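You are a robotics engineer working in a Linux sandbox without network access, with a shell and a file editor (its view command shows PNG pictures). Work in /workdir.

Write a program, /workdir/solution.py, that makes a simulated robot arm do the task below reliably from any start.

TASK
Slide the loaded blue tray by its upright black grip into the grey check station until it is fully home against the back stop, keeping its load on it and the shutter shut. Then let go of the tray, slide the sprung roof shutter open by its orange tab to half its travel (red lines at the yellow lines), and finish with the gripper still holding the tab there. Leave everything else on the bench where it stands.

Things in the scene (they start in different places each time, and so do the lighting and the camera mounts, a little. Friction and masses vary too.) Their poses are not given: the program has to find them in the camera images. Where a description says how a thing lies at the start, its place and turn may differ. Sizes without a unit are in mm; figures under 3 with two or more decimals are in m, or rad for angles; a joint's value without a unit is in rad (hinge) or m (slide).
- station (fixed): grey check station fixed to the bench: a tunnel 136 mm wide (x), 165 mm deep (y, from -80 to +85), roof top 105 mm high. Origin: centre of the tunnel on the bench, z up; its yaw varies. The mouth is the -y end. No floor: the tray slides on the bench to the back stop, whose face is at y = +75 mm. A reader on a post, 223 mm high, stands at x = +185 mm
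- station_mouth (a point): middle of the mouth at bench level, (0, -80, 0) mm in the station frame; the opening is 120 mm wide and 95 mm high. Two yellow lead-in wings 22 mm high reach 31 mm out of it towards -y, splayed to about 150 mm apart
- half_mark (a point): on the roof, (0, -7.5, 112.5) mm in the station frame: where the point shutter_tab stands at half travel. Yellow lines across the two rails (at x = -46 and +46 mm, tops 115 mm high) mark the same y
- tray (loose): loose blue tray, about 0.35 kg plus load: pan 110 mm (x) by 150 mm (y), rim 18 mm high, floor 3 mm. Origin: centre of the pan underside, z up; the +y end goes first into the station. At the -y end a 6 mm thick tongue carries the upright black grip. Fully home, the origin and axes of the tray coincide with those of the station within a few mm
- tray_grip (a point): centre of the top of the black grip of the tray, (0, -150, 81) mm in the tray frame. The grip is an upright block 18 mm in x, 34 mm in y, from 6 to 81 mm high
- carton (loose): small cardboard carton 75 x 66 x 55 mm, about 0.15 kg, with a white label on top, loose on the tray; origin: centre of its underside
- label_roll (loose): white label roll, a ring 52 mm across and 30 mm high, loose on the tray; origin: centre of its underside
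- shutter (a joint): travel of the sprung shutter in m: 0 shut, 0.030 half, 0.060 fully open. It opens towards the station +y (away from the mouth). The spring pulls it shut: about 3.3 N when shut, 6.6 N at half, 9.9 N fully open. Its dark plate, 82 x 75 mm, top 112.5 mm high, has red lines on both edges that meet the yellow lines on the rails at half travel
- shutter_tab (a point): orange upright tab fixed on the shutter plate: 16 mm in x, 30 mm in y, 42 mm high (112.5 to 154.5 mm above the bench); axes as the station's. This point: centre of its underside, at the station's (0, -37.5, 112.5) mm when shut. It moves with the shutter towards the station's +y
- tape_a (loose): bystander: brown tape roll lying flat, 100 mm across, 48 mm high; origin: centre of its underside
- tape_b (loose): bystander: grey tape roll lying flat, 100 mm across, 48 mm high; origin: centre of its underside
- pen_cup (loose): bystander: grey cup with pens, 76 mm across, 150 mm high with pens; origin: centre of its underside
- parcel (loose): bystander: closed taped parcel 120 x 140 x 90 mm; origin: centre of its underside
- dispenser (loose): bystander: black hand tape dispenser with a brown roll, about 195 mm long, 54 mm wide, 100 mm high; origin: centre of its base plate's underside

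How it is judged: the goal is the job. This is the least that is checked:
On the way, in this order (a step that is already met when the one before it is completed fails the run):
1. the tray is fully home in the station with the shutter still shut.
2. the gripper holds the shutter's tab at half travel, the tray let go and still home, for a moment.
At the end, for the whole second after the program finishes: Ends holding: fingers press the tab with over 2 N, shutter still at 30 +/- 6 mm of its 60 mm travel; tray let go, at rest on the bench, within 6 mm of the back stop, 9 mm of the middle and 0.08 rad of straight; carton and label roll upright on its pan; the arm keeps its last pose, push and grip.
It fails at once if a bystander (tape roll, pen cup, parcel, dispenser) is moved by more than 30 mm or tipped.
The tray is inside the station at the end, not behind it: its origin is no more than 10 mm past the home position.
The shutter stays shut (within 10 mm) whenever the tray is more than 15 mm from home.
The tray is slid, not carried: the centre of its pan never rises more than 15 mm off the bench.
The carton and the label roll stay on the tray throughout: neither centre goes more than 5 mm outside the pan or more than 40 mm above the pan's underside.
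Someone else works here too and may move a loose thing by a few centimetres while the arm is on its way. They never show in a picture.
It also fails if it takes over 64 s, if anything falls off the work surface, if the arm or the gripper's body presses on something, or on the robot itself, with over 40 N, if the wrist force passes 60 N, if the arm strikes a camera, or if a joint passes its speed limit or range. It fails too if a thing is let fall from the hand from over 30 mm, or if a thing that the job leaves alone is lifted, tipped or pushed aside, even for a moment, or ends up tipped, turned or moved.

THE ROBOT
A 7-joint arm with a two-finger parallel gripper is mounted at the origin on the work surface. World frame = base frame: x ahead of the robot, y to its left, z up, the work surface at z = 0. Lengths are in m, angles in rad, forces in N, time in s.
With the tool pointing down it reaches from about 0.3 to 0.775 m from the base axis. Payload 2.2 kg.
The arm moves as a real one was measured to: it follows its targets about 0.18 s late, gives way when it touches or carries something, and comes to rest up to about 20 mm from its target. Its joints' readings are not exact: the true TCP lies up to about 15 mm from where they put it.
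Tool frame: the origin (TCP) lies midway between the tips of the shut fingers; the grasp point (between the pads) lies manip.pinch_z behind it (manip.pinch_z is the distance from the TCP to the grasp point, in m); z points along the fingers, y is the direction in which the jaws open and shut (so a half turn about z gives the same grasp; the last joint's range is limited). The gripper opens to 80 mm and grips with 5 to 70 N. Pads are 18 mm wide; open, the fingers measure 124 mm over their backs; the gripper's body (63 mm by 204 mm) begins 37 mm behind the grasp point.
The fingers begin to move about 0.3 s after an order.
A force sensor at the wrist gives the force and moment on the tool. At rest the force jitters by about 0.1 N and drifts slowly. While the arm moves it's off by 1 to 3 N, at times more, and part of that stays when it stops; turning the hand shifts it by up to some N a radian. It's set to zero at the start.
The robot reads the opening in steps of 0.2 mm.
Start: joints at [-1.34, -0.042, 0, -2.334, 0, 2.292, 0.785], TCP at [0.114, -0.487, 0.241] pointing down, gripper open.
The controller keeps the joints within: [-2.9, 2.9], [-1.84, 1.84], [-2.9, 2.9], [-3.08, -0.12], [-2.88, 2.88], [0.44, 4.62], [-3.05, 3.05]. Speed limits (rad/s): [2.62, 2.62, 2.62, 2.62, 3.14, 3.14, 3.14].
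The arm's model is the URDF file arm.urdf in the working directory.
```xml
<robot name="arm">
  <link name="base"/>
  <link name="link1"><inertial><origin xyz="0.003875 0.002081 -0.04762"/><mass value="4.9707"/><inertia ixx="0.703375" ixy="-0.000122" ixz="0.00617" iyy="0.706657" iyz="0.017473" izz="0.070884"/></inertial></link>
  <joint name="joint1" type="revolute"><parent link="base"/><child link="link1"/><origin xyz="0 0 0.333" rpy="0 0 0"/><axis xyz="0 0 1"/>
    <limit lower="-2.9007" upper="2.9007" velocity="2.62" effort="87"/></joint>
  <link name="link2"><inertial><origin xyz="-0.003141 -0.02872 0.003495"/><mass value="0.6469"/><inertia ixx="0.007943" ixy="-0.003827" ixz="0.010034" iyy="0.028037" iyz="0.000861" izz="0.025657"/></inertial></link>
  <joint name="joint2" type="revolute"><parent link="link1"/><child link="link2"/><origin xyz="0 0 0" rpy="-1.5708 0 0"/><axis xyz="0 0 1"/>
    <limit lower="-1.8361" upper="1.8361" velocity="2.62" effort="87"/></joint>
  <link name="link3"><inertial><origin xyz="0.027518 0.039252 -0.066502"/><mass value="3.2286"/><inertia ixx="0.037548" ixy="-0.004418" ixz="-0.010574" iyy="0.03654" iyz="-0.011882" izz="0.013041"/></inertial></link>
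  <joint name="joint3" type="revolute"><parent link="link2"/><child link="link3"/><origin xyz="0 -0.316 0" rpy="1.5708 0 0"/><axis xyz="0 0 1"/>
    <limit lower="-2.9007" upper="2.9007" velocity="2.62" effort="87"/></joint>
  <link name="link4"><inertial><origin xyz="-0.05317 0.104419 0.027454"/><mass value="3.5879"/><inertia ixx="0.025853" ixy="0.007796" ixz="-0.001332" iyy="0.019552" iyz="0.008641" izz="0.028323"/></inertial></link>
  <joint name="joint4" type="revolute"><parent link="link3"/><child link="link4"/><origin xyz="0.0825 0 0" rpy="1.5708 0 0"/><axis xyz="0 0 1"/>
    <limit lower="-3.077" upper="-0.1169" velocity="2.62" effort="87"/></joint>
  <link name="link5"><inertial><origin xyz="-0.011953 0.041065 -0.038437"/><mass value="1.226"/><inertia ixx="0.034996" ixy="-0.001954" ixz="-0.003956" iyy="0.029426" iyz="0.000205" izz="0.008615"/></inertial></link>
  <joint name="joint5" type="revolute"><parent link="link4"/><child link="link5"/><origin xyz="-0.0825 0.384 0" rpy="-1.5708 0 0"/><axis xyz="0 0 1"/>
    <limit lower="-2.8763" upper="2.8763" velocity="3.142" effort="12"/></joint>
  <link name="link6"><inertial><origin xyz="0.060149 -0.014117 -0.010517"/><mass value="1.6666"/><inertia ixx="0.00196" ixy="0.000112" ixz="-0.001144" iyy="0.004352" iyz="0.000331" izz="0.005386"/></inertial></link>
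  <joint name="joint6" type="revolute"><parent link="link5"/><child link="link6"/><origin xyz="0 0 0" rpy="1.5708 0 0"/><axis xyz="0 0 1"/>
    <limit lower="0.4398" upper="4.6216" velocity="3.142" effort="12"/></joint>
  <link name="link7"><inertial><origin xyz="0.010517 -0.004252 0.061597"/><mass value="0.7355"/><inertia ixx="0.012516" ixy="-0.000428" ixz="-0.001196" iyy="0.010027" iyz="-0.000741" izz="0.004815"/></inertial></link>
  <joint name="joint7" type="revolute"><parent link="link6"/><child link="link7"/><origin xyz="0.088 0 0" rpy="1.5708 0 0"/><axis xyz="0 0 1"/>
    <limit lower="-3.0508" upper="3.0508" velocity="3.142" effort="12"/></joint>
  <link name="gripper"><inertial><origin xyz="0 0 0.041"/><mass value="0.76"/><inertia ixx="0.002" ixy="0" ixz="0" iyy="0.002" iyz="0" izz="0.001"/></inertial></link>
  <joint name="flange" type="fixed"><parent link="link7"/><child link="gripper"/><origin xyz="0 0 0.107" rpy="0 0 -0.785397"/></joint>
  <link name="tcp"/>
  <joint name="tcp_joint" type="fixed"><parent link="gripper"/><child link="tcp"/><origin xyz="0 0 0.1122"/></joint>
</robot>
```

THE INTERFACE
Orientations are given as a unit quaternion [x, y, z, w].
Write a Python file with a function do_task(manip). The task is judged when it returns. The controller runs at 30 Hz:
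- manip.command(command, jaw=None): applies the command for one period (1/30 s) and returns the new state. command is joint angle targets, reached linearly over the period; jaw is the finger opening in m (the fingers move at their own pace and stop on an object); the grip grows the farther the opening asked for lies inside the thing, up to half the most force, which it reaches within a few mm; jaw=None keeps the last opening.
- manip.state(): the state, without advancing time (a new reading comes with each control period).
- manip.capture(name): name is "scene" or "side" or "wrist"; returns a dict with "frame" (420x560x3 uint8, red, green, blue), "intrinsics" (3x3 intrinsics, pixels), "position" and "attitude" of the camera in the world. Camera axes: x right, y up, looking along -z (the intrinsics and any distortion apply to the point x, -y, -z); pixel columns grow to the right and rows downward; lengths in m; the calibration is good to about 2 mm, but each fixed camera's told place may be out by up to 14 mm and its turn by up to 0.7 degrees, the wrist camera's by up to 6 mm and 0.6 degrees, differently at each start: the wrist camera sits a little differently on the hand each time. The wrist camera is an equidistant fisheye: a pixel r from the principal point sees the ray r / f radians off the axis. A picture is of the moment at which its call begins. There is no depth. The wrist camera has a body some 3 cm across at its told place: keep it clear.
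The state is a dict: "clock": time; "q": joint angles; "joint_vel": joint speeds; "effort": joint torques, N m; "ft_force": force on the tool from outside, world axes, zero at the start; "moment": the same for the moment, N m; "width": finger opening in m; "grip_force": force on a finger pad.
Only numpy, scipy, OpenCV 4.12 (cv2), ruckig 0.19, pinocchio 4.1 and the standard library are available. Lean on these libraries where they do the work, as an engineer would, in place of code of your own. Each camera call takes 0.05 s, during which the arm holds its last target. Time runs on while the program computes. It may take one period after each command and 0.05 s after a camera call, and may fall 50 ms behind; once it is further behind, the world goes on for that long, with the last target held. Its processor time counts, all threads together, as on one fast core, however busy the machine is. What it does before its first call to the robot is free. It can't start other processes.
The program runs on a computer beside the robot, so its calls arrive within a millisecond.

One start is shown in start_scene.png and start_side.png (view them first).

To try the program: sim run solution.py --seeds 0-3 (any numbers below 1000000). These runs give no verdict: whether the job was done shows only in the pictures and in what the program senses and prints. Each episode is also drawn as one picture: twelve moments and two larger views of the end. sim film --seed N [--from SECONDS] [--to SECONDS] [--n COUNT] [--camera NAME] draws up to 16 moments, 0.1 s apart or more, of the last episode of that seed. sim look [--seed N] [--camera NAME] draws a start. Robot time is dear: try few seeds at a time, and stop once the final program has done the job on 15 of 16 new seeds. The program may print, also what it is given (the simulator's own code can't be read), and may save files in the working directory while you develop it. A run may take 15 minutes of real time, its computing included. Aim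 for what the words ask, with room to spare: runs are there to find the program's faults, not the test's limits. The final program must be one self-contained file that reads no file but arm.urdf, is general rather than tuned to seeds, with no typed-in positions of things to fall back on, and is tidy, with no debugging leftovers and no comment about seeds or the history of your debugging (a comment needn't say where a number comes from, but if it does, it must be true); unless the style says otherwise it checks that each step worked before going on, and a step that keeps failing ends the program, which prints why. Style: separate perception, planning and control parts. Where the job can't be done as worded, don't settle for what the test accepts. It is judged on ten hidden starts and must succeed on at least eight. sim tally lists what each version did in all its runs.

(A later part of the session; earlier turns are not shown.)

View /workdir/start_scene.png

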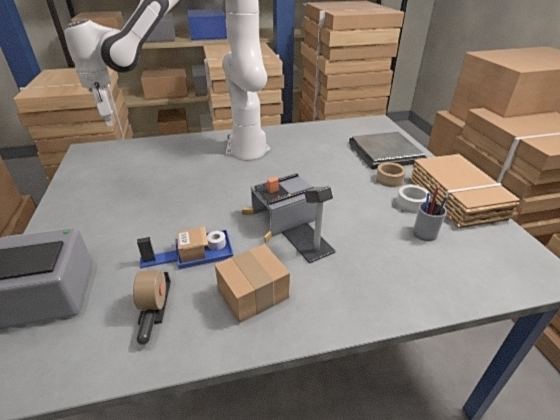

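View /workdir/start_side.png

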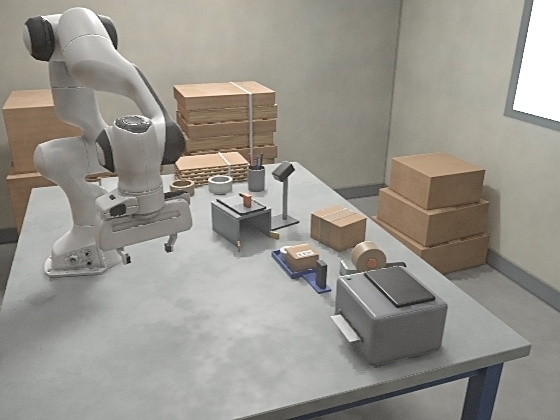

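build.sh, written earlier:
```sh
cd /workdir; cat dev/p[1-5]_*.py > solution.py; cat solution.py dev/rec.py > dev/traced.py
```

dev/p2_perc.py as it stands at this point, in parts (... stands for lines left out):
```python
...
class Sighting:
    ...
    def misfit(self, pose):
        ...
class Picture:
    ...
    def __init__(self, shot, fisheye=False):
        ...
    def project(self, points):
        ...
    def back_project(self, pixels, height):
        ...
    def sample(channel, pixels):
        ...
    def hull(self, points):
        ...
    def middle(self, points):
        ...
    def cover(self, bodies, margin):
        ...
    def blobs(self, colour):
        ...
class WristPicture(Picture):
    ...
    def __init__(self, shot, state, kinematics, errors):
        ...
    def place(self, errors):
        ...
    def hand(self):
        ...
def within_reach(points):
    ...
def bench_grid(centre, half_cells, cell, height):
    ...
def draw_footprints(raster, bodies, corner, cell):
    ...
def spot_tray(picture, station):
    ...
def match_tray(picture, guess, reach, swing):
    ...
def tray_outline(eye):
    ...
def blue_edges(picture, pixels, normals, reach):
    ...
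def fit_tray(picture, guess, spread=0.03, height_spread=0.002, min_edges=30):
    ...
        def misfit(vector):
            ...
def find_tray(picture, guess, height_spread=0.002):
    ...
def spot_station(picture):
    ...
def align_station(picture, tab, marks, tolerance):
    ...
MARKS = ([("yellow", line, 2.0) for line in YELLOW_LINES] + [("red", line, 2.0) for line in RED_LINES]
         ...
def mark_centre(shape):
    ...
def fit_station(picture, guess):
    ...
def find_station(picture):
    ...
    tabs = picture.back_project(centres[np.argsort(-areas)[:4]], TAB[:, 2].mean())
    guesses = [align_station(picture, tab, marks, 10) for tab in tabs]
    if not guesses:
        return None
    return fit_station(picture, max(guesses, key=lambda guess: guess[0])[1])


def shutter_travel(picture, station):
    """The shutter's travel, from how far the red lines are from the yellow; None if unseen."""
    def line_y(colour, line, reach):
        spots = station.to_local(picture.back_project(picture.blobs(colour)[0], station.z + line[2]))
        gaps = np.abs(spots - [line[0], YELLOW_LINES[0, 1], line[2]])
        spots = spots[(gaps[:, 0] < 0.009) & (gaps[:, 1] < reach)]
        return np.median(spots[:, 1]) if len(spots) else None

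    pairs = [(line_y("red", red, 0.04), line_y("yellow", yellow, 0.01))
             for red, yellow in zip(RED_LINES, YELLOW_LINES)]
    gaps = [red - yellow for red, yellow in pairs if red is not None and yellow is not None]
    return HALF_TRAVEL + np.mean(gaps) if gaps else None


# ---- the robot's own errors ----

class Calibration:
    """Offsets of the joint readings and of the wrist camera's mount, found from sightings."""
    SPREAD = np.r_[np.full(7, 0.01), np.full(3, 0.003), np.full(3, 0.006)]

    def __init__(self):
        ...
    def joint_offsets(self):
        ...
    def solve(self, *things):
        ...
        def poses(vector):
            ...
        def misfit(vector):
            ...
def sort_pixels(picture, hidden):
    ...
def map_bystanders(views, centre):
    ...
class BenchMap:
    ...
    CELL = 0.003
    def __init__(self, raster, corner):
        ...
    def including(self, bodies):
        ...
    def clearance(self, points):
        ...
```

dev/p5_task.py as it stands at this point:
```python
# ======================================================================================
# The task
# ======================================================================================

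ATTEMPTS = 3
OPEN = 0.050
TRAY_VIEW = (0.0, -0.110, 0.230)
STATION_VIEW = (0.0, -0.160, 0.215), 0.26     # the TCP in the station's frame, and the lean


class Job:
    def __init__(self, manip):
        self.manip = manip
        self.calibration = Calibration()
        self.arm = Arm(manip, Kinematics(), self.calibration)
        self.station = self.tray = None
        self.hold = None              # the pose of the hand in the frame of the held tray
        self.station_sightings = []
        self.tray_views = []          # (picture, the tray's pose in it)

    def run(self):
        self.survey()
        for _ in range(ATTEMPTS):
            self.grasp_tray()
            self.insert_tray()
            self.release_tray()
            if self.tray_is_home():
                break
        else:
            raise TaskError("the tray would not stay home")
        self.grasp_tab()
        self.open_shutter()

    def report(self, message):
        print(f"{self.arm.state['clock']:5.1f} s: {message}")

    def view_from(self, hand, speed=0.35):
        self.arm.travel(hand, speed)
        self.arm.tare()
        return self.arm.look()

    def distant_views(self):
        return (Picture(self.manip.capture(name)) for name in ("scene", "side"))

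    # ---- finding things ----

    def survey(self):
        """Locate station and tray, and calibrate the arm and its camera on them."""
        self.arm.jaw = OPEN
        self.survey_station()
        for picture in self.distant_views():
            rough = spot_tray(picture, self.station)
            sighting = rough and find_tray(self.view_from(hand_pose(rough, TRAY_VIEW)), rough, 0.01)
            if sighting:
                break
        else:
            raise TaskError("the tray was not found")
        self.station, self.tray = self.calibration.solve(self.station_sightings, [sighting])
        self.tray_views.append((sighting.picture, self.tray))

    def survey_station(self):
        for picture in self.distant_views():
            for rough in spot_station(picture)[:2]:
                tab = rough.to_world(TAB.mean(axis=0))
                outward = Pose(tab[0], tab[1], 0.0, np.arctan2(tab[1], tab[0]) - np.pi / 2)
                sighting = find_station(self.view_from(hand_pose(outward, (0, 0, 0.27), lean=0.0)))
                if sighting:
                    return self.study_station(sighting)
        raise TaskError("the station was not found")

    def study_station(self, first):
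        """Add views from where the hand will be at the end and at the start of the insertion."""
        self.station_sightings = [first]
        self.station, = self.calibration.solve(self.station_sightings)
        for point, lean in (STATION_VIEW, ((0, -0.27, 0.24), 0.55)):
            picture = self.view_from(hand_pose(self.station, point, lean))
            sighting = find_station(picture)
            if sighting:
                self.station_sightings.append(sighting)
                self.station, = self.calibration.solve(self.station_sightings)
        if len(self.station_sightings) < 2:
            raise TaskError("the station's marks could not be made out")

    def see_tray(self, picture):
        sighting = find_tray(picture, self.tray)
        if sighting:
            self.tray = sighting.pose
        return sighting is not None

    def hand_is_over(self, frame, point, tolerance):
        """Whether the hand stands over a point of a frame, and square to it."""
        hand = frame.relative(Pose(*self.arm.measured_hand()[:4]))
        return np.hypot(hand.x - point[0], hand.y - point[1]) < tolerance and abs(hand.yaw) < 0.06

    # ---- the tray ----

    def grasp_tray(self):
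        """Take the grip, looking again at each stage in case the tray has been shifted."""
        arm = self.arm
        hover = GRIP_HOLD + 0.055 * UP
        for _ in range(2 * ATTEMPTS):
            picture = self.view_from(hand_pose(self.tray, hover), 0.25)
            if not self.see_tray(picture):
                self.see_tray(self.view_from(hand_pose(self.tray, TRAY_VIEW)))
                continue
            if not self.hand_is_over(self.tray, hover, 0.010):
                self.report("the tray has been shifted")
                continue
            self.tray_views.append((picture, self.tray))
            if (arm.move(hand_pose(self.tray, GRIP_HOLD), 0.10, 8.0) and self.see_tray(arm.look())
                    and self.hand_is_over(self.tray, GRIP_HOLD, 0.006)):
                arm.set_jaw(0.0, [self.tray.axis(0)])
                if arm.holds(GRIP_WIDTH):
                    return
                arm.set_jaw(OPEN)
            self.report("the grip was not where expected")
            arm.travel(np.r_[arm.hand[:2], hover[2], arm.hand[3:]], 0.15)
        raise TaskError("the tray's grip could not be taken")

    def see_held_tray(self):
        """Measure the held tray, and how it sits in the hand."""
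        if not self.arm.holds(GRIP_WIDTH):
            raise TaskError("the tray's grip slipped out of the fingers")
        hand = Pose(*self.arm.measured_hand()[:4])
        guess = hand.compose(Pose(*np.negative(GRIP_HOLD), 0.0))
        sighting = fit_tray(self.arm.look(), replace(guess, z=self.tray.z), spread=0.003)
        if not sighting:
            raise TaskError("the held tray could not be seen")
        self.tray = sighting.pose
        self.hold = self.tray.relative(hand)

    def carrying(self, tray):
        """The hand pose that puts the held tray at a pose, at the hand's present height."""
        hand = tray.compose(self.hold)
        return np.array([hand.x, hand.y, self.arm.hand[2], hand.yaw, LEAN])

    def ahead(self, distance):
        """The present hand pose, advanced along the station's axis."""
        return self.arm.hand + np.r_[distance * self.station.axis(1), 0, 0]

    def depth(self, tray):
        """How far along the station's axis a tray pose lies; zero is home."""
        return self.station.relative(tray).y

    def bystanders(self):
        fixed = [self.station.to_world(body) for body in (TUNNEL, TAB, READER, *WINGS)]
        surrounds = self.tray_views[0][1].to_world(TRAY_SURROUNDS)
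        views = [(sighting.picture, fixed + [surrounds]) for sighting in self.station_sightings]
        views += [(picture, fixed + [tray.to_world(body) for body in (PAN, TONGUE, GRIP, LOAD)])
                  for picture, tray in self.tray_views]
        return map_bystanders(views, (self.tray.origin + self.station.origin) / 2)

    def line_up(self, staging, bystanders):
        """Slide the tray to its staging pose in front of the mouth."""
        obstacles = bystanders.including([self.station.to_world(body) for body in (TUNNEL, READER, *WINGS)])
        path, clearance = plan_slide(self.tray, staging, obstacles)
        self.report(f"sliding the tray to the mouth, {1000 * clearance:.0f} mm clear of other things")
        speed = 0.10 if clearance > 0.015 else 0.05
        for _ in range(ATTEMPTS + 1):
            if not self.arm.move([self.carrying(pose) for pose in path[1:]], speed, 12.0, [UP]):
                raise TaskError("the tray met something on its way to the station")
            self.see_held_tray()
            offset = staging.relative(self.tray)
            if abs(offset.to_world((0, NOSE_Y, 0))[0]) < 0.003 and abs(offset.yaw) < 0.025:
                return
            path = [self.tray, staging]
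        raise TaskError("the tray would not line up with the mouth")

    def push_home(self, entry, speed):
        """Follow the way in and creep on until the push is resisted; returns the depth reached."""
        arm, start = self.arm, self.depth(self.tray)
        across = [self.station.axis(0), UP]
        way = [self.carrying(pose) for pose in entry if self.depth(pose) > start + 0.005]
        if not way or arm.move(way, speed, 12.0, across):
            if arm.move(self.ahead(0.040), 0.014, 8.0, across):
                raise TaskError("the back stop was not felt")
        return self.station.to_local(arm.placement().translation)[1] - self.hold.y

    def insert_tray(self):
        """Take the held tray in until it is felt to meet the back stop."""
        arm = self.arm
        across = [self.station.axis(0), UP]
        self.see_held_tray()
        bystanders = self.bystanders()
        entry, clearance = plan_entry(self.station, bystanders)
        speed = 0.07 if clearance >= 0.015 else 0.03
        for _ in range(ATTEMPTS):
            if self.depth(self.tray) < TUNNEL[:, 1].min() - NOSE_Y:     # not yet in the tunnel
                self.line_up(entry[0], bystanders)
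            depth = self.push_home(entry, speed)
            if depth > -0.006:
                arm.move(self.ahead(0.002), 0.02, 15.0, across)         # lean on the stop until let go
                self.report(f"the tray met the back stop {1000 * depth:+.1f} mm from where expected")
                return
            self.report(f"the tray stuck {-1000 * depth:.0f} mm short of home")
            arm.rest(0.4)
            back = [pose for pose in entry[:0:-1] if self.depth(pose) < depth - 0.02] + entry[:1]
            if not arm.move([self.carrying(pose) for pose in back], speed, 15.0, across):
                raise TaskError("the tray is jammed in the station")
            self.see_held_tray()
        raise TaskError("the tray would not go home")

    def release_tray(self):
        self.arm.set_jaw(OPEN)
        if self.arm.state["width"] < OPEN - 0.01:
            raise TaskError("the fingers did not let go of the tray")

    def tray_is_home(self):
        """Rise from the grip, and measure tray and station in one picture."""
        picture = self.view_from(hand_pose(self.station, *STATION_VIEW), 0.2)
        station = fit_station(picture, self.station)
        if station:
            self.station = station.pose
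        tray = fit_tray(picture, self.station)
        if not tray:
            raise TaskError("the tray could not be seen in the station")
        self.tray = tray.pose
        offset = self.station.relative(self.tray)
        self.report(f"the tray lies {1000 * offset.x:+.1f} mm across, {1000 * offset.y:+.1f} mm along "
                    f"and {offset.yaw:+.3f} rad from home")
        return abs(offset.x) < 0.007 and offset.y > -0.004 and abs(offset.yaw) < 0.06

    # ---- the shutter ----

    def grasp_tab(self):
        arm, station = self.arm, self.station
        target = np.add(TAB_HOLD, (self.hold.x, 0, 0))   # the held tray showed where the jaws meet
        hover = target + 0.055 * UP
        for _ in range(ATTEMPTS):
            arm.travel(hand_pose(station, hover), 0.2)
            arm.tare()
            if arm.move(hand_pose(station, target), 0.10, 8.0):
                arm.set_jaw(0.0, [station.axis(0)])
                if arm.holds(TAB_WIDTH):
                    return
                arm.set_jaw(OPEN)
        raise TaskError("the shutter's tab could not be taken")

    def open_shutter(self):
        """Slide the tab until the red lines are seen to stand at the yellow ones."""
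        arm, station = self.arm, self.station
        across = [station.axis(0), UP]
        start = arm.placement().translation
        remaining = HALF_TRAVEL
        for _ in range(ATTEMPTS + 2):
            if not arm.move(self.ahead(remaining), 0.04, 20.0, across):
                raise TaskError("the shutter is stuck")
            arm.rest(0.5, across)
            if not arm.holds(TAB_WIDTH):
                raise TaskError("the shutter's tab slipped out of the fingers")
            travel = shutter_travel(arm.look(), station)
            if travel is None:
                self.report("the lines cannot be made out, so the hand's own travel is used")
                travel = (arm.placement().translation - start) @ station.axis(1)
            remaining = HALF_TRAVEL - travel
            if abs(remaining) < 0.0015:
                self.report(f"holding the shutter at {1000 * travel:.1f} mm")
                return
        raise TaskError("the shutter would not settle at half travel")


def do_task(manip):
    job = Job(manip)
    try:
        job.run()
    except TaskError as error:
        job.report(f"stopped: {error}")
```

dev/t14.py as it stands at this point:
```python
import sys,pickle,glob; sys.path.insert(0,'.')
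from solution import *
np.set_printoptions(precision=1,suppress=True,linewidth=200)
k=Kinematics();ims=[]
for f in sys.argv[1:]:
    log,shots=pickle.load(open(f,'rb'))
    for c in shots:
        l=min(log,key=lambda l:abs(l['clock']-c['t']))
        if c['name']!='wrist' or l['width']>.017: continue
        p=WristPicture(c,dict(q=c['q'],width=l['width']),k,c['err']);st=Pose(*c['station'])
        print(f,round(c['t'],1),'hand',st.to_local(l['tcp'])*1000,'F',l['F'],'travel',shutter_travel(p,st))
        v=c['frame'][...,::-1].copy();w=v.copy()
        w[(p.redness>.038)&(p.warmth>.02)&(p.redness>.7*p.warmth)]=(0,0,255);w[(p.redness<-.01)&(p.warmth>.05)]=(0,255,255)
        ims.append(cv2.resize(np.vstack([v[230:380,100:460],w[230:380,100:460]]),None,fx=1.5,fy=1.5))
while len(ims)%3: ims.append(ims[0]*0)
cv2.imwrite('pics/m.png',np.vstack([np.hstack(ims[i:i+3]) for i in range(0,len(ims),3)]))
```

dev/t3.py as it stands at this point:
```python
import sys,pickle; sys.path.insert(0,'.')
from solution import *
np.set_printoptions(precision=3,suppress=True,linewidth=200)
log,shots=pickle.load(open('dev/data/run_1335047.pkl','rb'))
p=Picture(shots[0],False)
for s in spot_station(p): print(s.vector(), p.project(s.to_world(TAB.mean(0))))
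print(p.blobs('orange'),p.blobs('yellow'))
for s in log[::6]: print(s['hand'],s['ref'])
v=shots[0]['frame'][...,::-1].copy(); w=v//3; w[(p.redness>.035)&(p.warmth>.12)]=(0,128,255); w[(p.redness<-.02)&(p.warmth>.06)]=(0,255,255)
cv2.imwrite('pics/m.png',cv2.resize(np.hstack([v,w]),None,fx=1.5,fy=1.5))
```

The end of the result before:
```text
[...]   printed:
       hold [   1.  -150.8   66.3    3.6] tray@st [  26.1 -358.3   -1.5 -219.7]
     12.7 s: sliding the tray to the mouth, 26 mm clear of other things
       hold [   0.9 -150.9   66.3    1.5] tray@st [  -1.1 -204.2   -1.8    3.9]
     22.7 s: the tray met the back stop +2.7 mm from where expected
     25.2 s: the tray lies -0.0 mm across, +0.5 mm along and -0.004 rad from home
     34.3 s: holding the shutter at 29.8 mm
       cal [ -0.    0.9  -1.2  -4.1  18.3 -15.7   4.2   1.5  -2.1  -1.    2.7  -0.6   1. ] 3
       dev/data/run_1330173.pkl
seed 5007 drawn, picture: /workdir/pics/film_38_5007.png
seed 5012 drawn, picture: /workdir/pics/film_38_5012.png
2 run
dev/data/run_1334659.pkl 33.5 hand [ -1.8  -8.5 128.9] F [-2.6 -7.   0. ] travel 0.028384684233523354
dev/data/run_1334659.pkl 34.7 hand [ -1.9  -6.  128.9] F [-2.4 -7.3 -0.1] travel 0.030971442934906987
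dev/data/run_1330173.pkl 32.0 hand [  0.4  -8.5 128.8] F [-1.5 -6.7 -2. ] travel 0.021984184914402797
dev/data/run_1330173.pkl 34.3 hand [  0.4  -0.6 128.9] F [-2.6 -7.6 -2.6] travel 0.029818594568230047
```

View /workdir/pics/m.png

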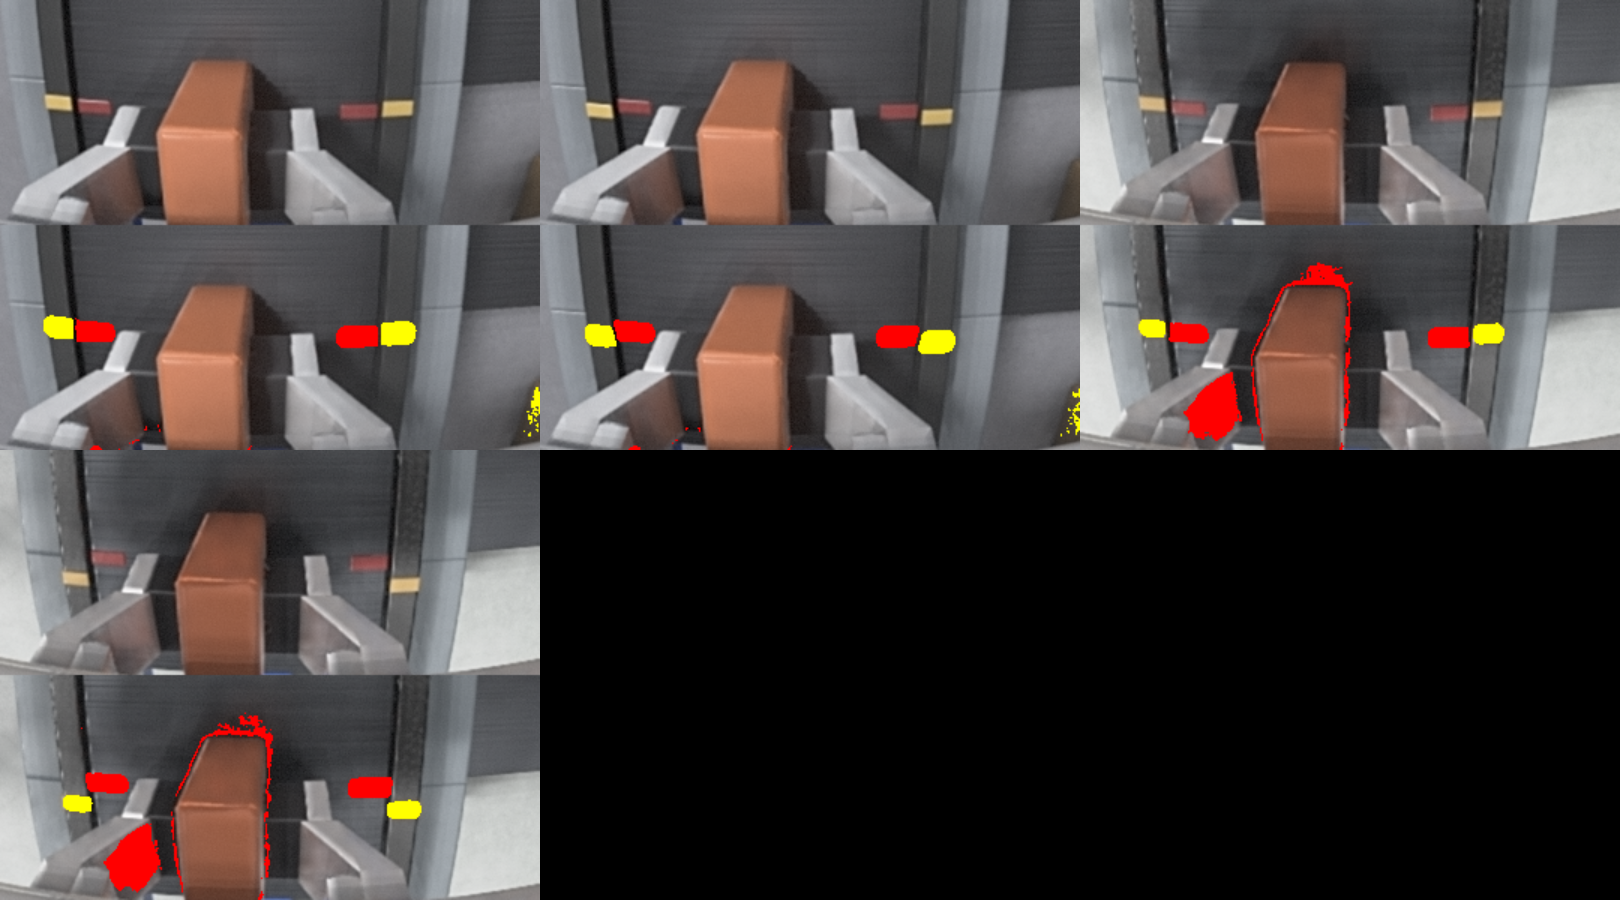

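```bash
cd /workdir; python3 - <<'E'
p=open('dev/p2_perc.py').read()
a=p.index("def shutter_travel"); b=p.index("# ---- the robot's own errors")
p=p[:a]+'''def shutter_travel(picture, station, expected):
    """The shutter's travel, from how far the red lines are from the yellow; None if unclear.

    Lines are sought only where the expected travel puts them: the fingers mirror the tab in red.
    """
    def line_y(colour, line):
        spots = station.to_local(picture.back_project(picture.blobs(colour)[0], station.z + line[2]))
        gaps = np.linalg.norm(spots - line, axis=1)
        return spots[gaps.argmin(), 1] if len(gaps) and gaps.min() < 0.008 else np.nan

    leads = np.array([line_y("red", red + [0, expected, 0]) - line_y("yellow", yellow)
                      for red, yellow in zip(RED_LINES, YELLOW_LINES)])
    leads = leads[np.isfinite(leads)]
    return HALF_TRAVEL + leads.mean() if len(leads) and np.ptp(leads) < 0.002 else None


'''+p[b:]
open('dev/p2_perc.py','w').write(p)
t=open('dev/p5_task.py').read()
a=t.index("            travel = shutter_travel("); b=t.index("            remaining = HALF_TRAVEL - travel")
t=t[:a]+'''            moved = (arm.placement().translation - start) @ station.axis(1)
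            travel = shutter_travel(arm.look(), station, moved)
            if travel is None:
                self.report("the lines cannot be made out, so the hand's own travel is used")
                travel = moved
'''+t[b:]
t=t.replace('''at {1000 * travel:.1f} mm")''','''at {1000 * travel:.1f} mm; "
                            f"the hand has moved {1000 * moved:.1f} mm")''').replace("arm.rest(0.5, across)","arm.rest(0.8, across)")
open('dev/p5_task.py','w').write(t)
E
sh dev/build.sh
sed -i 's/shutter_travel(p,st)/shutter_travel(p,st,st.to_local(l["tcp"])[1]-TAB_Y),"hand",round(st.to_local(l["tcp"])[1]-TAB_Y,4)/; s/^while len.*//; s/^cv2.imwrite.*//' dev/t14.py; python3 dev/t14.py dev/data/run_* | sed 's/hand \[.*travel//'
```

```text
dev/data/run_1326330.pkl 33.2  0.02883366474268058 hand 0.029
dev/data/run_1326947.pkl 32.6  0.029065678000208275 hand 0.0297
dev/data/run_1330173.pkl 32.0  0.028187082482070858 hand 0.029
dev/data/run_1330173.pkl 34.3  0.036094048228634185 hand 0.0369
dev/data/run_1332551.pkl 34.2  0.028078829274151538 hand 0.0289
dev/data/run_1332551.pkl 35.4  0.030664510891452453 hand 0.0316
dev/data/run_1333583.pkl 33.8  0.028096030402628702 hand 0.0291
dev/data/run_1333583.pkl 35.0  0.030833346810876676 hand 0.0318
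dev/data/run_1334659.pkl 33.5  0.028384684233523354 hand 0.029
dev/data/run_1334659.pkl 34.7  0.030971442934906987 hand 0.0315
dev/data/run_1335047.pkl 34.8  0.028256297376637245 hand 0.029
dev/data/run_1335047.pkl 36.0  0.030738826634679306 hand 0.0315
dev/data/run_1336959.pkl 33.2  0.028390751301344296 hand 0.0288
dev/data/run_1336959.pkl 34.4  0.0311295322414935 hand 0.0314
dev/data/run_1337096.pkl 33.0  0.02827179616861685 hand 0.0295
dev/data/run_1337096.pkl 34.2  0.03032061562877217 hand 0.0315
dev/data/run_1337197.pkl 51.0  0.028465430246471236 hand 0.029
dev/data/run_1337197.pkl 52.1  0.031036310026481818 hand 0.0311
dev/data/run_1337413.pkl 36.7  0.028193246966474437 hand 0.0289
dev/data/run_1337413.pkl 37.9  0.03105287811129589 hand 0.0317
dev/data/run_1340046.pkl 34.4  0.028814370475608107 hand 0.0288
dev/data/run_1346545.pkl 40.0  0.02841793982405767 hand 0.0288
dev/data/run_1346545.pkl 41.2  0.0302448816417257 hand 0.0306
dev/data/run_1348379.pkl 34.2  0.028157515340370195 hand 0.0291
dev/data/run_1348379.pkl 35.4  0.030223167858069746 hand 0.0311
dev/data/run_1353617.pkl 39.6  0.02803743474550939 hand 0.0289
dev/data/run_1353617.pkl 41.9  0.03667659215645765 hand 0.0376
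dev/data/run_1353617.pkl 43.9  0.043633022546968124 hand 0.0446
dev/data/run_1355374.pkl 38.4  0.028409801578757506 hand 0.0288
dev/data/run_1355374.pkl 39.6  0.031089539860149555 hand 0.0314
```

```bash
cd /workdir; sim run solution.py --seeds 6000-6007 | grep -v -e drawn -e printed; sim run solution.py --seeds 6008-6015 | grep -v -e drawn -e printed; python3 - <<'E'
import cv2,glob,numpy as np
T=[]
for s in range(6000,6016):
    f=cv2.imread(glob.glob(f'pics/film_*_{s}.png')[0]); g=lambda x:cv2.cvtColor(x,6)
    a,b=g(f[0:225,0:300]),g(f[450:675,900:1200])
    ov=cv2.resize(np.dstack([a,a,b])[65:205,40:270],(370,225),interpolation=cv2.INTER_CUBIC)
    w=f[675+200:675+380,160:440]; w=cv2.resize(w,(350,225))
    sd=cv2.resize(f[675+150:675+300,600+220:600+400],(270,225),interpolation=cv2.INTER_CUBIC)
    t=np.hstack([ov,w,sd]);cv2.putText(t,str(s),(5,18),0,.6,(0,255,255),2);T.append(t)
cv2.imwrite('pics/m.png',np.vstack([np.hstack(T[i:i+2]) for i in range(0,16,2)]))
E
```

View /workdir/pics/m.png

```text
seed 6000: ran (33.07 s, 0.07 s of it while the program computed)
  peaks (forces smoothed over 0.04 s; joint_speed as a share of its limit): {'wrist_N': 9.12, 'joint_speed': 0.61}
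     12.8 s: sliding the tray to the mouth, 28 mm clear of other things
     22.5 s: the tray met the back stop +1.9 mm from where expected
     25.1 s: the tray lies +0.5 mm across, +0.6 mm along and -0.002 rad from home
     31.7 s: holding the shutter at 28.7 mm; the hand has moved 29.2 mm
seed 6001: ran (34.58 s, 0.14 s of it while the program computed)
  peaks (forces smoothed over 0.04 s; joint_speed as a share of its limit): {'wrist_N': 9.66, 'joint_speed': 0.62}
     13.3 s: sliding the tray to the mouth, 27 mm clear of other things
     23.6 s: the tray met the back stop +2.3 mm from where expected
     26.1 s: the tray lies -0.1 mm across, +0.1 mm along and -0.003 rad from home
     33.2 s: holding the shutter at 28.7 mm; the hand has moved 29.3 mm
seed 6002: ran (33.6 s, 0.13 s of it while the program computed)
  peaks (forces smoothed over 0.04 s; joint_speed as a share of its limit): {'wrist_N': 9.32, 'joint_speed': 0.62}
     12.8 s: sliding the tray to the mouth, 27 mm clear of other things
     22.6 s: the tray met the back stop +1.4 mm from where expected
     25.2 s: the tray lies -1.0 mm across, +0.8 mm along and -0.001 rad from home
     32.2 s: holding the shutter at 28.7 mm; the hand has moved 29.2 mm
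seed 6003: ran (40.01 s, 0.57 s of it while the program computed)
  peaks (forces smoothed over 0.04 s; joint_speed as a share of its limit): {'wrist_N': 8.71, 'joint_speed': 0.57}
     14.7 s: sliding the tray to the mouth, 15 mm clear of other things
     29.2 s: the tray met the back stop +3.2 mm from where expected
     31.8 s: the tray lies +1.4 mm across, +0.9 mm along and -0.009 rad from home
     38.7 s: holding the shutter at 28.7 mm; the hand has moved 29.2 mm
seed 6004: ran (35.86 s, 0.12 s of it while the program computed)
  peaks (forces smoothed over 0.04 s; joint_speed as a share of its limit): {'wrist_N': 8.99, 'joint_speed': 0.67}
     13.2 s: sliding the tray to the mouth, 26 mm clear of other things
     24.7 s: the tray met the back stop +1.6 mm from where expected
     27.4 s: the tray lies -0.4 mm across, +0.6 mm along and +0.003 rad from home
     34.5 s: holding the shutter at 28.8 mm; the hand has moved 29.1 mm
seed 6005: ran (42.59 s, 0.47 s of it while the program computed)
  peaks (forces smoothed over 0.04 s; joint_speed as a share of its limit): {'wrist_N': 10.05, 'joint_speed': 0.57}
     14.2 s: sliding the tray to the mouth, 10 mm clear of other things
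     29.3 s: the tray met the back stop +3.6 mm from where expected
     32.7 s: the tray lies +0.6 mm across, -0.4 mm along and -0.007 rad from home
     41.2 s: holding the shutter at 31.0 mm; the hand has moved 31.5 mm
seed 6006: ran (35.54 s, 0.14 s of it while the program computed)
  peaks (forces smoothed over 0.04 s; joint_speed as a share of its limit): {'wrist_N': 9.23, 'joint_speed': 0.65}
     13.2 s: sliding the tray to the mouth, 26 mm clear of other things
     24.4 s: the tray met the back stop +0.1 mm from where expected
     27.1 s: the tray lies +1.0 mm across, -0.1 mm along and +0.001 rad from home
     34.2 s: holding the shutter at 29.4 mm; the hand has moved 29.8 mm
seed 6007: ran (33.1 s, 0.13 s of it while the program computed)
  peaks (forces smoothed over 0.04 s; joint_speed as a share of its limit): {'wrist_N': 9.42, 'joint_speed': 0.61}
     13.0 s: sliding the tray to the mouth, 28 mm clear of other things
     22.1 s: the tray met the back stop +3.3 mm from where expected
     24.7 s: the tray lies -0.3 mm across, +1.1 mm along and -0.004 rad from home
     31.8 s: holding the shutter at 29.0 mm; the hand has moved 29.3 mm
8 run
seed 6008: ran (37.75 s, 0.17 s of it while the program computed)
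  peaks (forces smoothed over 0.04 s; joint_speed as a share of its limit): {'wrist_N': 9.65, 'joint_speed': 0.61}
     13.5 s: sliding the tray to the mouth, 26 mm clear of other things
     25.3 s: the tray met the back stop +2.4 mm from where expected
     27.8 s: the tray lies -0.9 mm across, +0.3 mm along and +0.000 rad from home
     36.4 s: holding the shutter at 30.6 mm; the hand has moved 31.0 mm
seed 6009: ran (33.93 s, 0.12 s of it while the program computed)
  peaks (forces smoothed over 0.04 s; joint_speed as a share of its limit): {'wrist_N': 9.44, 'joint_speed': 0.63}
     13.0 s: sliding the tray to the mouth, 26 mm clear of other things
     22.9 s: the tray met the back stop +0.4 mm from where expected
     25.5 s: the tray lies +0.6 mm across, +0.5 mm along and -0.001 rad from home
     32.6 s: holding the shutter at 28.7 mm; the hand has moved 29.2 mm
seed 6010: ran (33.57 s, 0.07 s of it while the program computed)
  peaks (forces smoothed over 0.04 s; joint_speed as a share of its limit): {'wrist_N': 9.65, 'joint_speed': 0.65}
     12.5 s: sliding the tray to the mouth, 27 mm clear of other things
     22.6 s: the tray met the back stop -0.2 mm from where expected
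     25.1 s: the tray lies -0.1 mm across, +0.5 mm along and +0.000 rad from home
     32.2 s: holding the shutter at 29.2 mm; the hand has moved 29.6 mm
seed 6011: ran (36.31 s, 0.11 s of it while the program computed)
  peaks (forces smoothed over 0.04 s; joint_speed as a share of its limit): {'wrist_N': 9.11, 'joint_speed': 0.63}
     14.2 s: sliding the tray to the mouth, 26 mm clear of other things
     25.4 s: the tray met the back stop -0.7 mm from where expected
     28.1 s: the tray lies +1.0 mm across, +0.2 mm along and -0.006 rad from home
     35.0 s: holding the shutter at 29.0 mm; the hand has moved 28.9 mm
seed 6012: ran (37.63 s, 0.15 s of it while the program computed)
  peaks (forces smoothed over 0.04 s; joint_speed as a share of its limit): {'wrist_N': 9.46, 'joint_speed': 0.61}
     14.9 s: sliding the tray to the mouth, 20 mm clear of other things
     25.2 s: the tray met the back stop +1.0 mm from where expected
     28.0 s: the tray lies +1.2 mm across, +0.0 mm along and -0.002 rad from home
     36.3 s: holding the shutter at 30.6 mm; the hand has moved 30.8 mm
seed 6013: ran (33.1 s, 0.1 s of it while the program computed)
  peaks (forces smoothed over 0.04 s; joint_speed as a share of its limit): {'wrist_N': 10.04, 'joint_speed': 0.62}
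     12.4 s: sliding the tray to the mouth, 25 mm clear of other things
     22.1 s: the tray met the back stop +0.5 mm from where expected
     24.7 s: the tray lies -0.2 mm across, +0.9 mm along and -0.001 rad from home
     31.8 s: holding the shutter at 29.3 mm; the hand has moved 29.9 mm
seed 6014: ran (40.0 s, 0.13 s of it while the program computed)
  peaks (forces smoothed over 0.04 s; joint_speed as a share of its limit): {'wrist_N': 10.24, 'joint_speed': 0.62}
     13.8 s: sliding the tray to the mouth, 27 mm clear of other things
     24.4 s: the tray met the back stop +2.1 mm from where expected
     26.9 s: the tray lies -0.1 mm across, +1.0 mm along and +0.006 rad from home
     38.6 s: holding the shutter at 28.8 mm; the hand has moved 29.3 mm
seed 6015: ran (35.98 s, 0.12 s of it while the program computed)
  peaks (forces smoothed over 0.04 s; joint_speed as a share of its limit): {'wrist_N': 9.12, 'joint_speed': 0.61}
     14.1 s: sliding the tray to the mouth, 24 mm clear of other things
     25.0 s: the tray met the back stop +2.2 mm from where expected
     27.6 s: the tray lies +0.4 mm across, +1.0 mm along and +0.001 rad from home
     34.6 s: holding the shutter at 28.8 mm; the hand has moved 29.2 mm
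8 run
```

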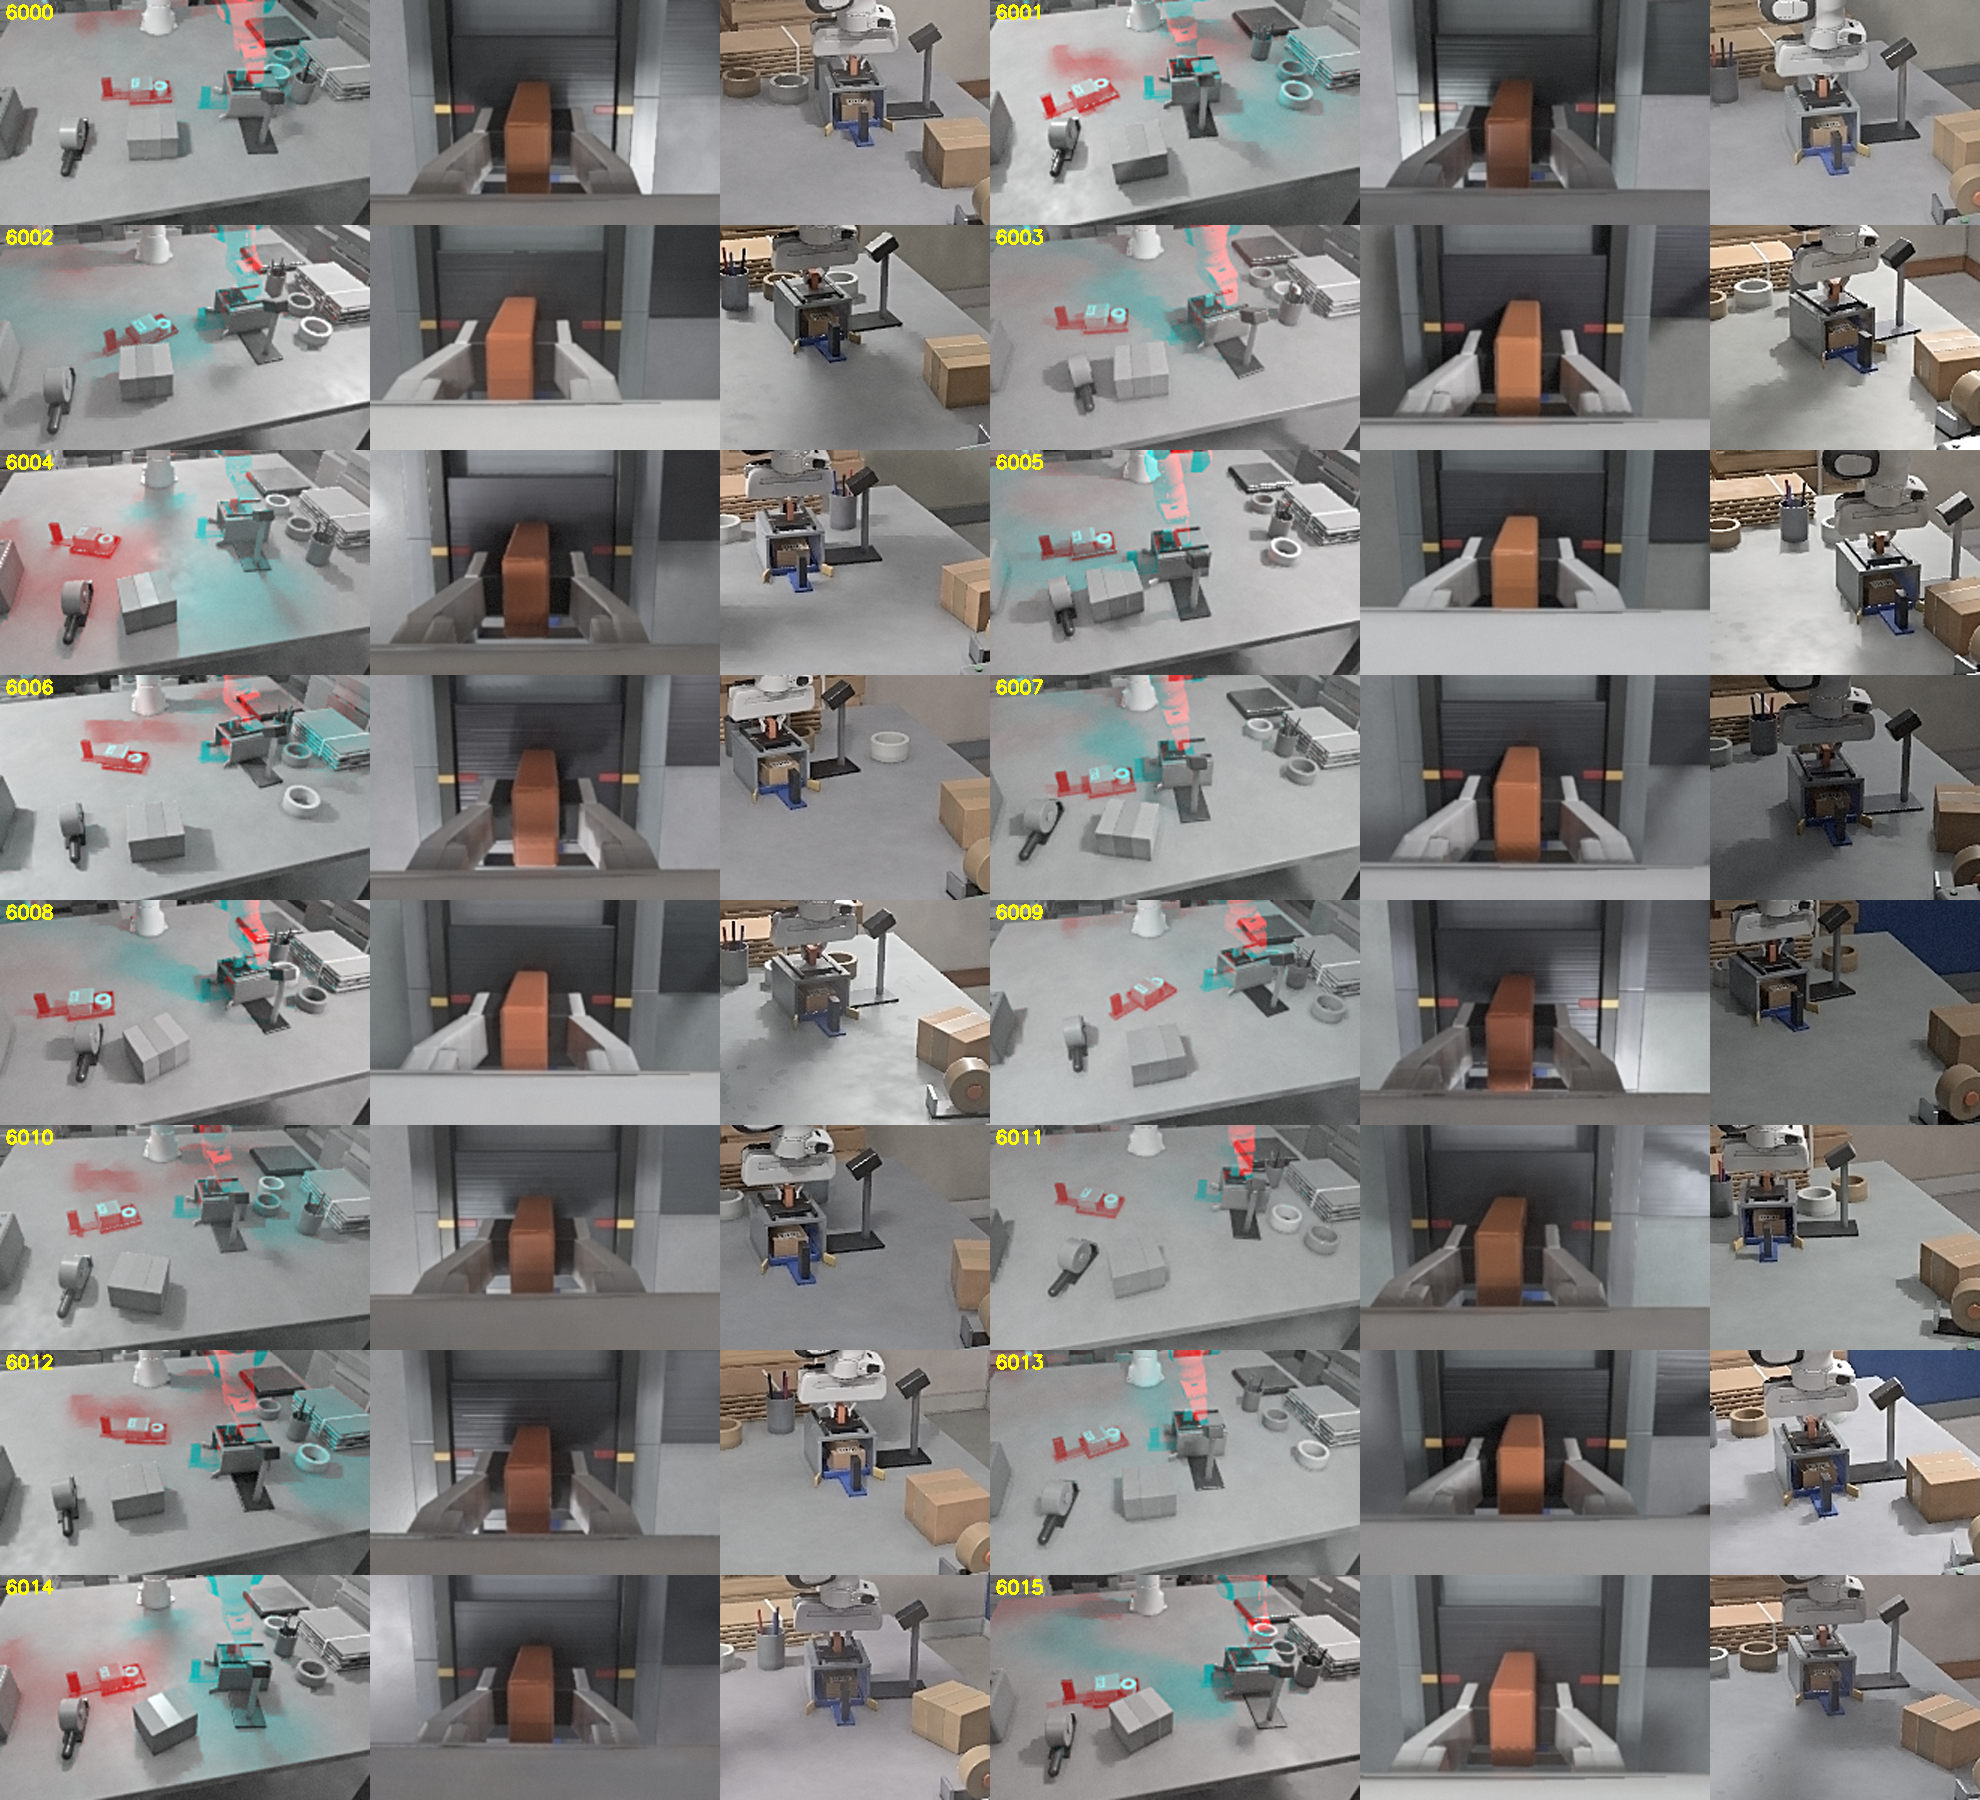

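```bash
cd /workdir; sim film --seed 6014 --from 28 --to 37 --n 16 --camera wrist; sim tally | tail -30; grep -n -i -E "seed|debug|pickle|open\(" solution.py
```

```text
picture: /workdir/pics/part_0_6014.png
version 1, dev/explore.py: 1 runs, on seeds 0; peak wrist force 1 N, highest fall 0 mm, largest shift of a thing to be left alone 0 mm
version 2, dev/traced.py: 1 runs, on seeds 0; peak wrist force 16 N, highest fall 0 mm, largest shift of a thing to be left alone 0 mm
version 3, dev/traced.py: 1 runs, on seeds 0; peak wrist force 11 N, highest fall 0 mm, largest shift of a thing to be left alone 0 mm
version 4, dev/traced.py: 4 runs, on seeds 5,22,26,31; peak wrist force 11 N, highest fall 0 mm, largest shift of a thing to be left alone 0 mm
version 5, dev/traced.py: 4 runs, on seeds 18,22,27,34; peak wrist force 10 N, highest fall 0 mm, largest shift of a thing to be left alone 0 mm
version 6, dev/fault.py: 1 runs, on seeds 20; peak wrist force 9 N, highest fall 0 mm, largest shift of a thing to be left alone 0 mm
version 7, dev/fault.py: 1 runs, on seeds 16; peak wrist force 1 N, highest fall 0 mm, largest shift of a thing to be left alone 0 mm
version 8, dev/fault.py: 1 runs, on seeds 16; peak wrist force 15 N, highest fall 0 mm, largest shift of a thing to be left alone 0 mm
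version 9, dev/traced.py: 3 runs, on seeds 36,42,82; peak wrist force 9 N, highest fall 0 mm, largest shift of a thing to be left alone 0 mm
version 10, dev/traced.py: 5 runs, on seeds 37,43,53,5007,5012; peak wrist force 10 N, highest fall 0 mm, largest shift of a thing to be left alone 0 mm
version 11, solution.py: 16 runs, on seeds 5000-5015; peak wrist force 11 N, highest fall 0 mm, largest shift of a thing to be left alone 0 mm
version 12, solution.py as it stands: 16 runs, on seeds 6000-6015; peak wrist force 10 N, highest fall 0 mm, largest shift of a thing to be left alone 0 mm
```

View /workdir/pics/part_0_6014.png

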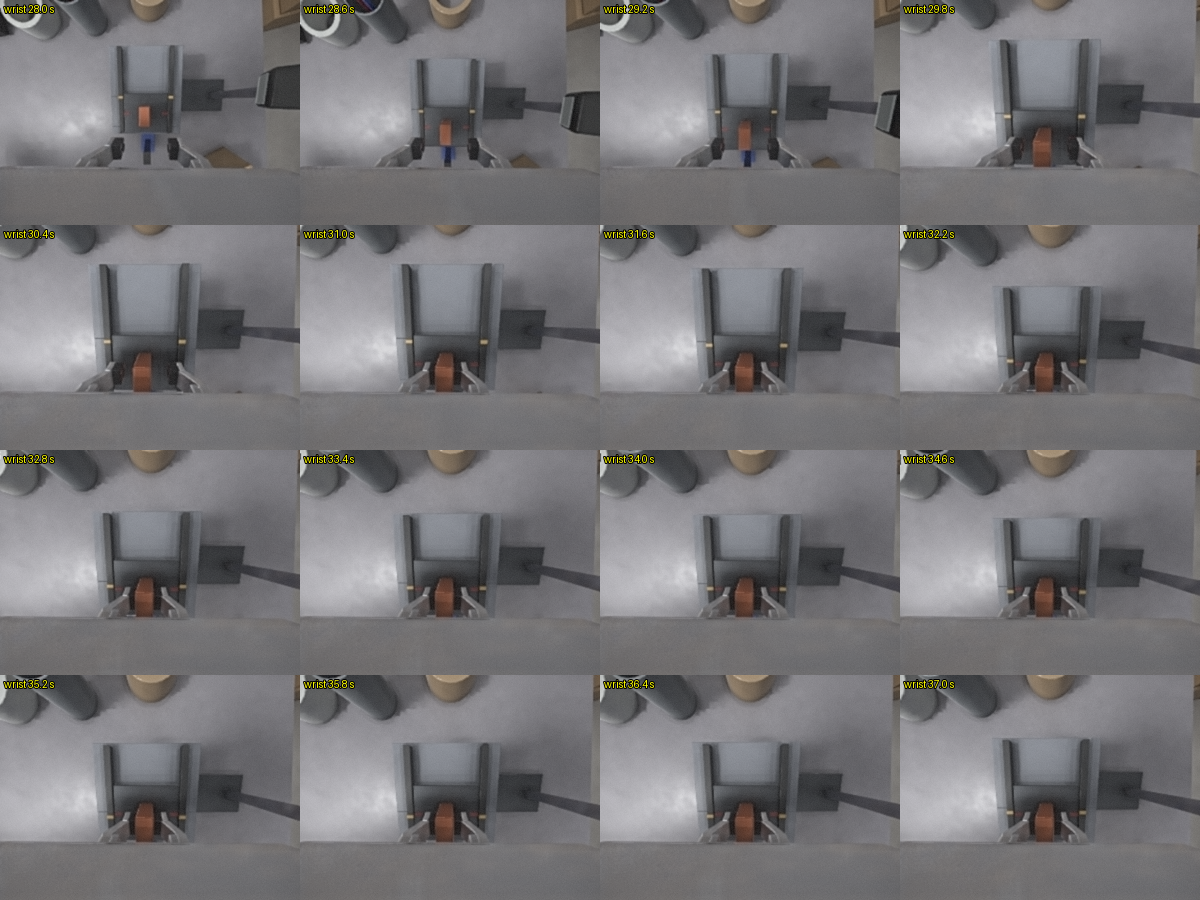

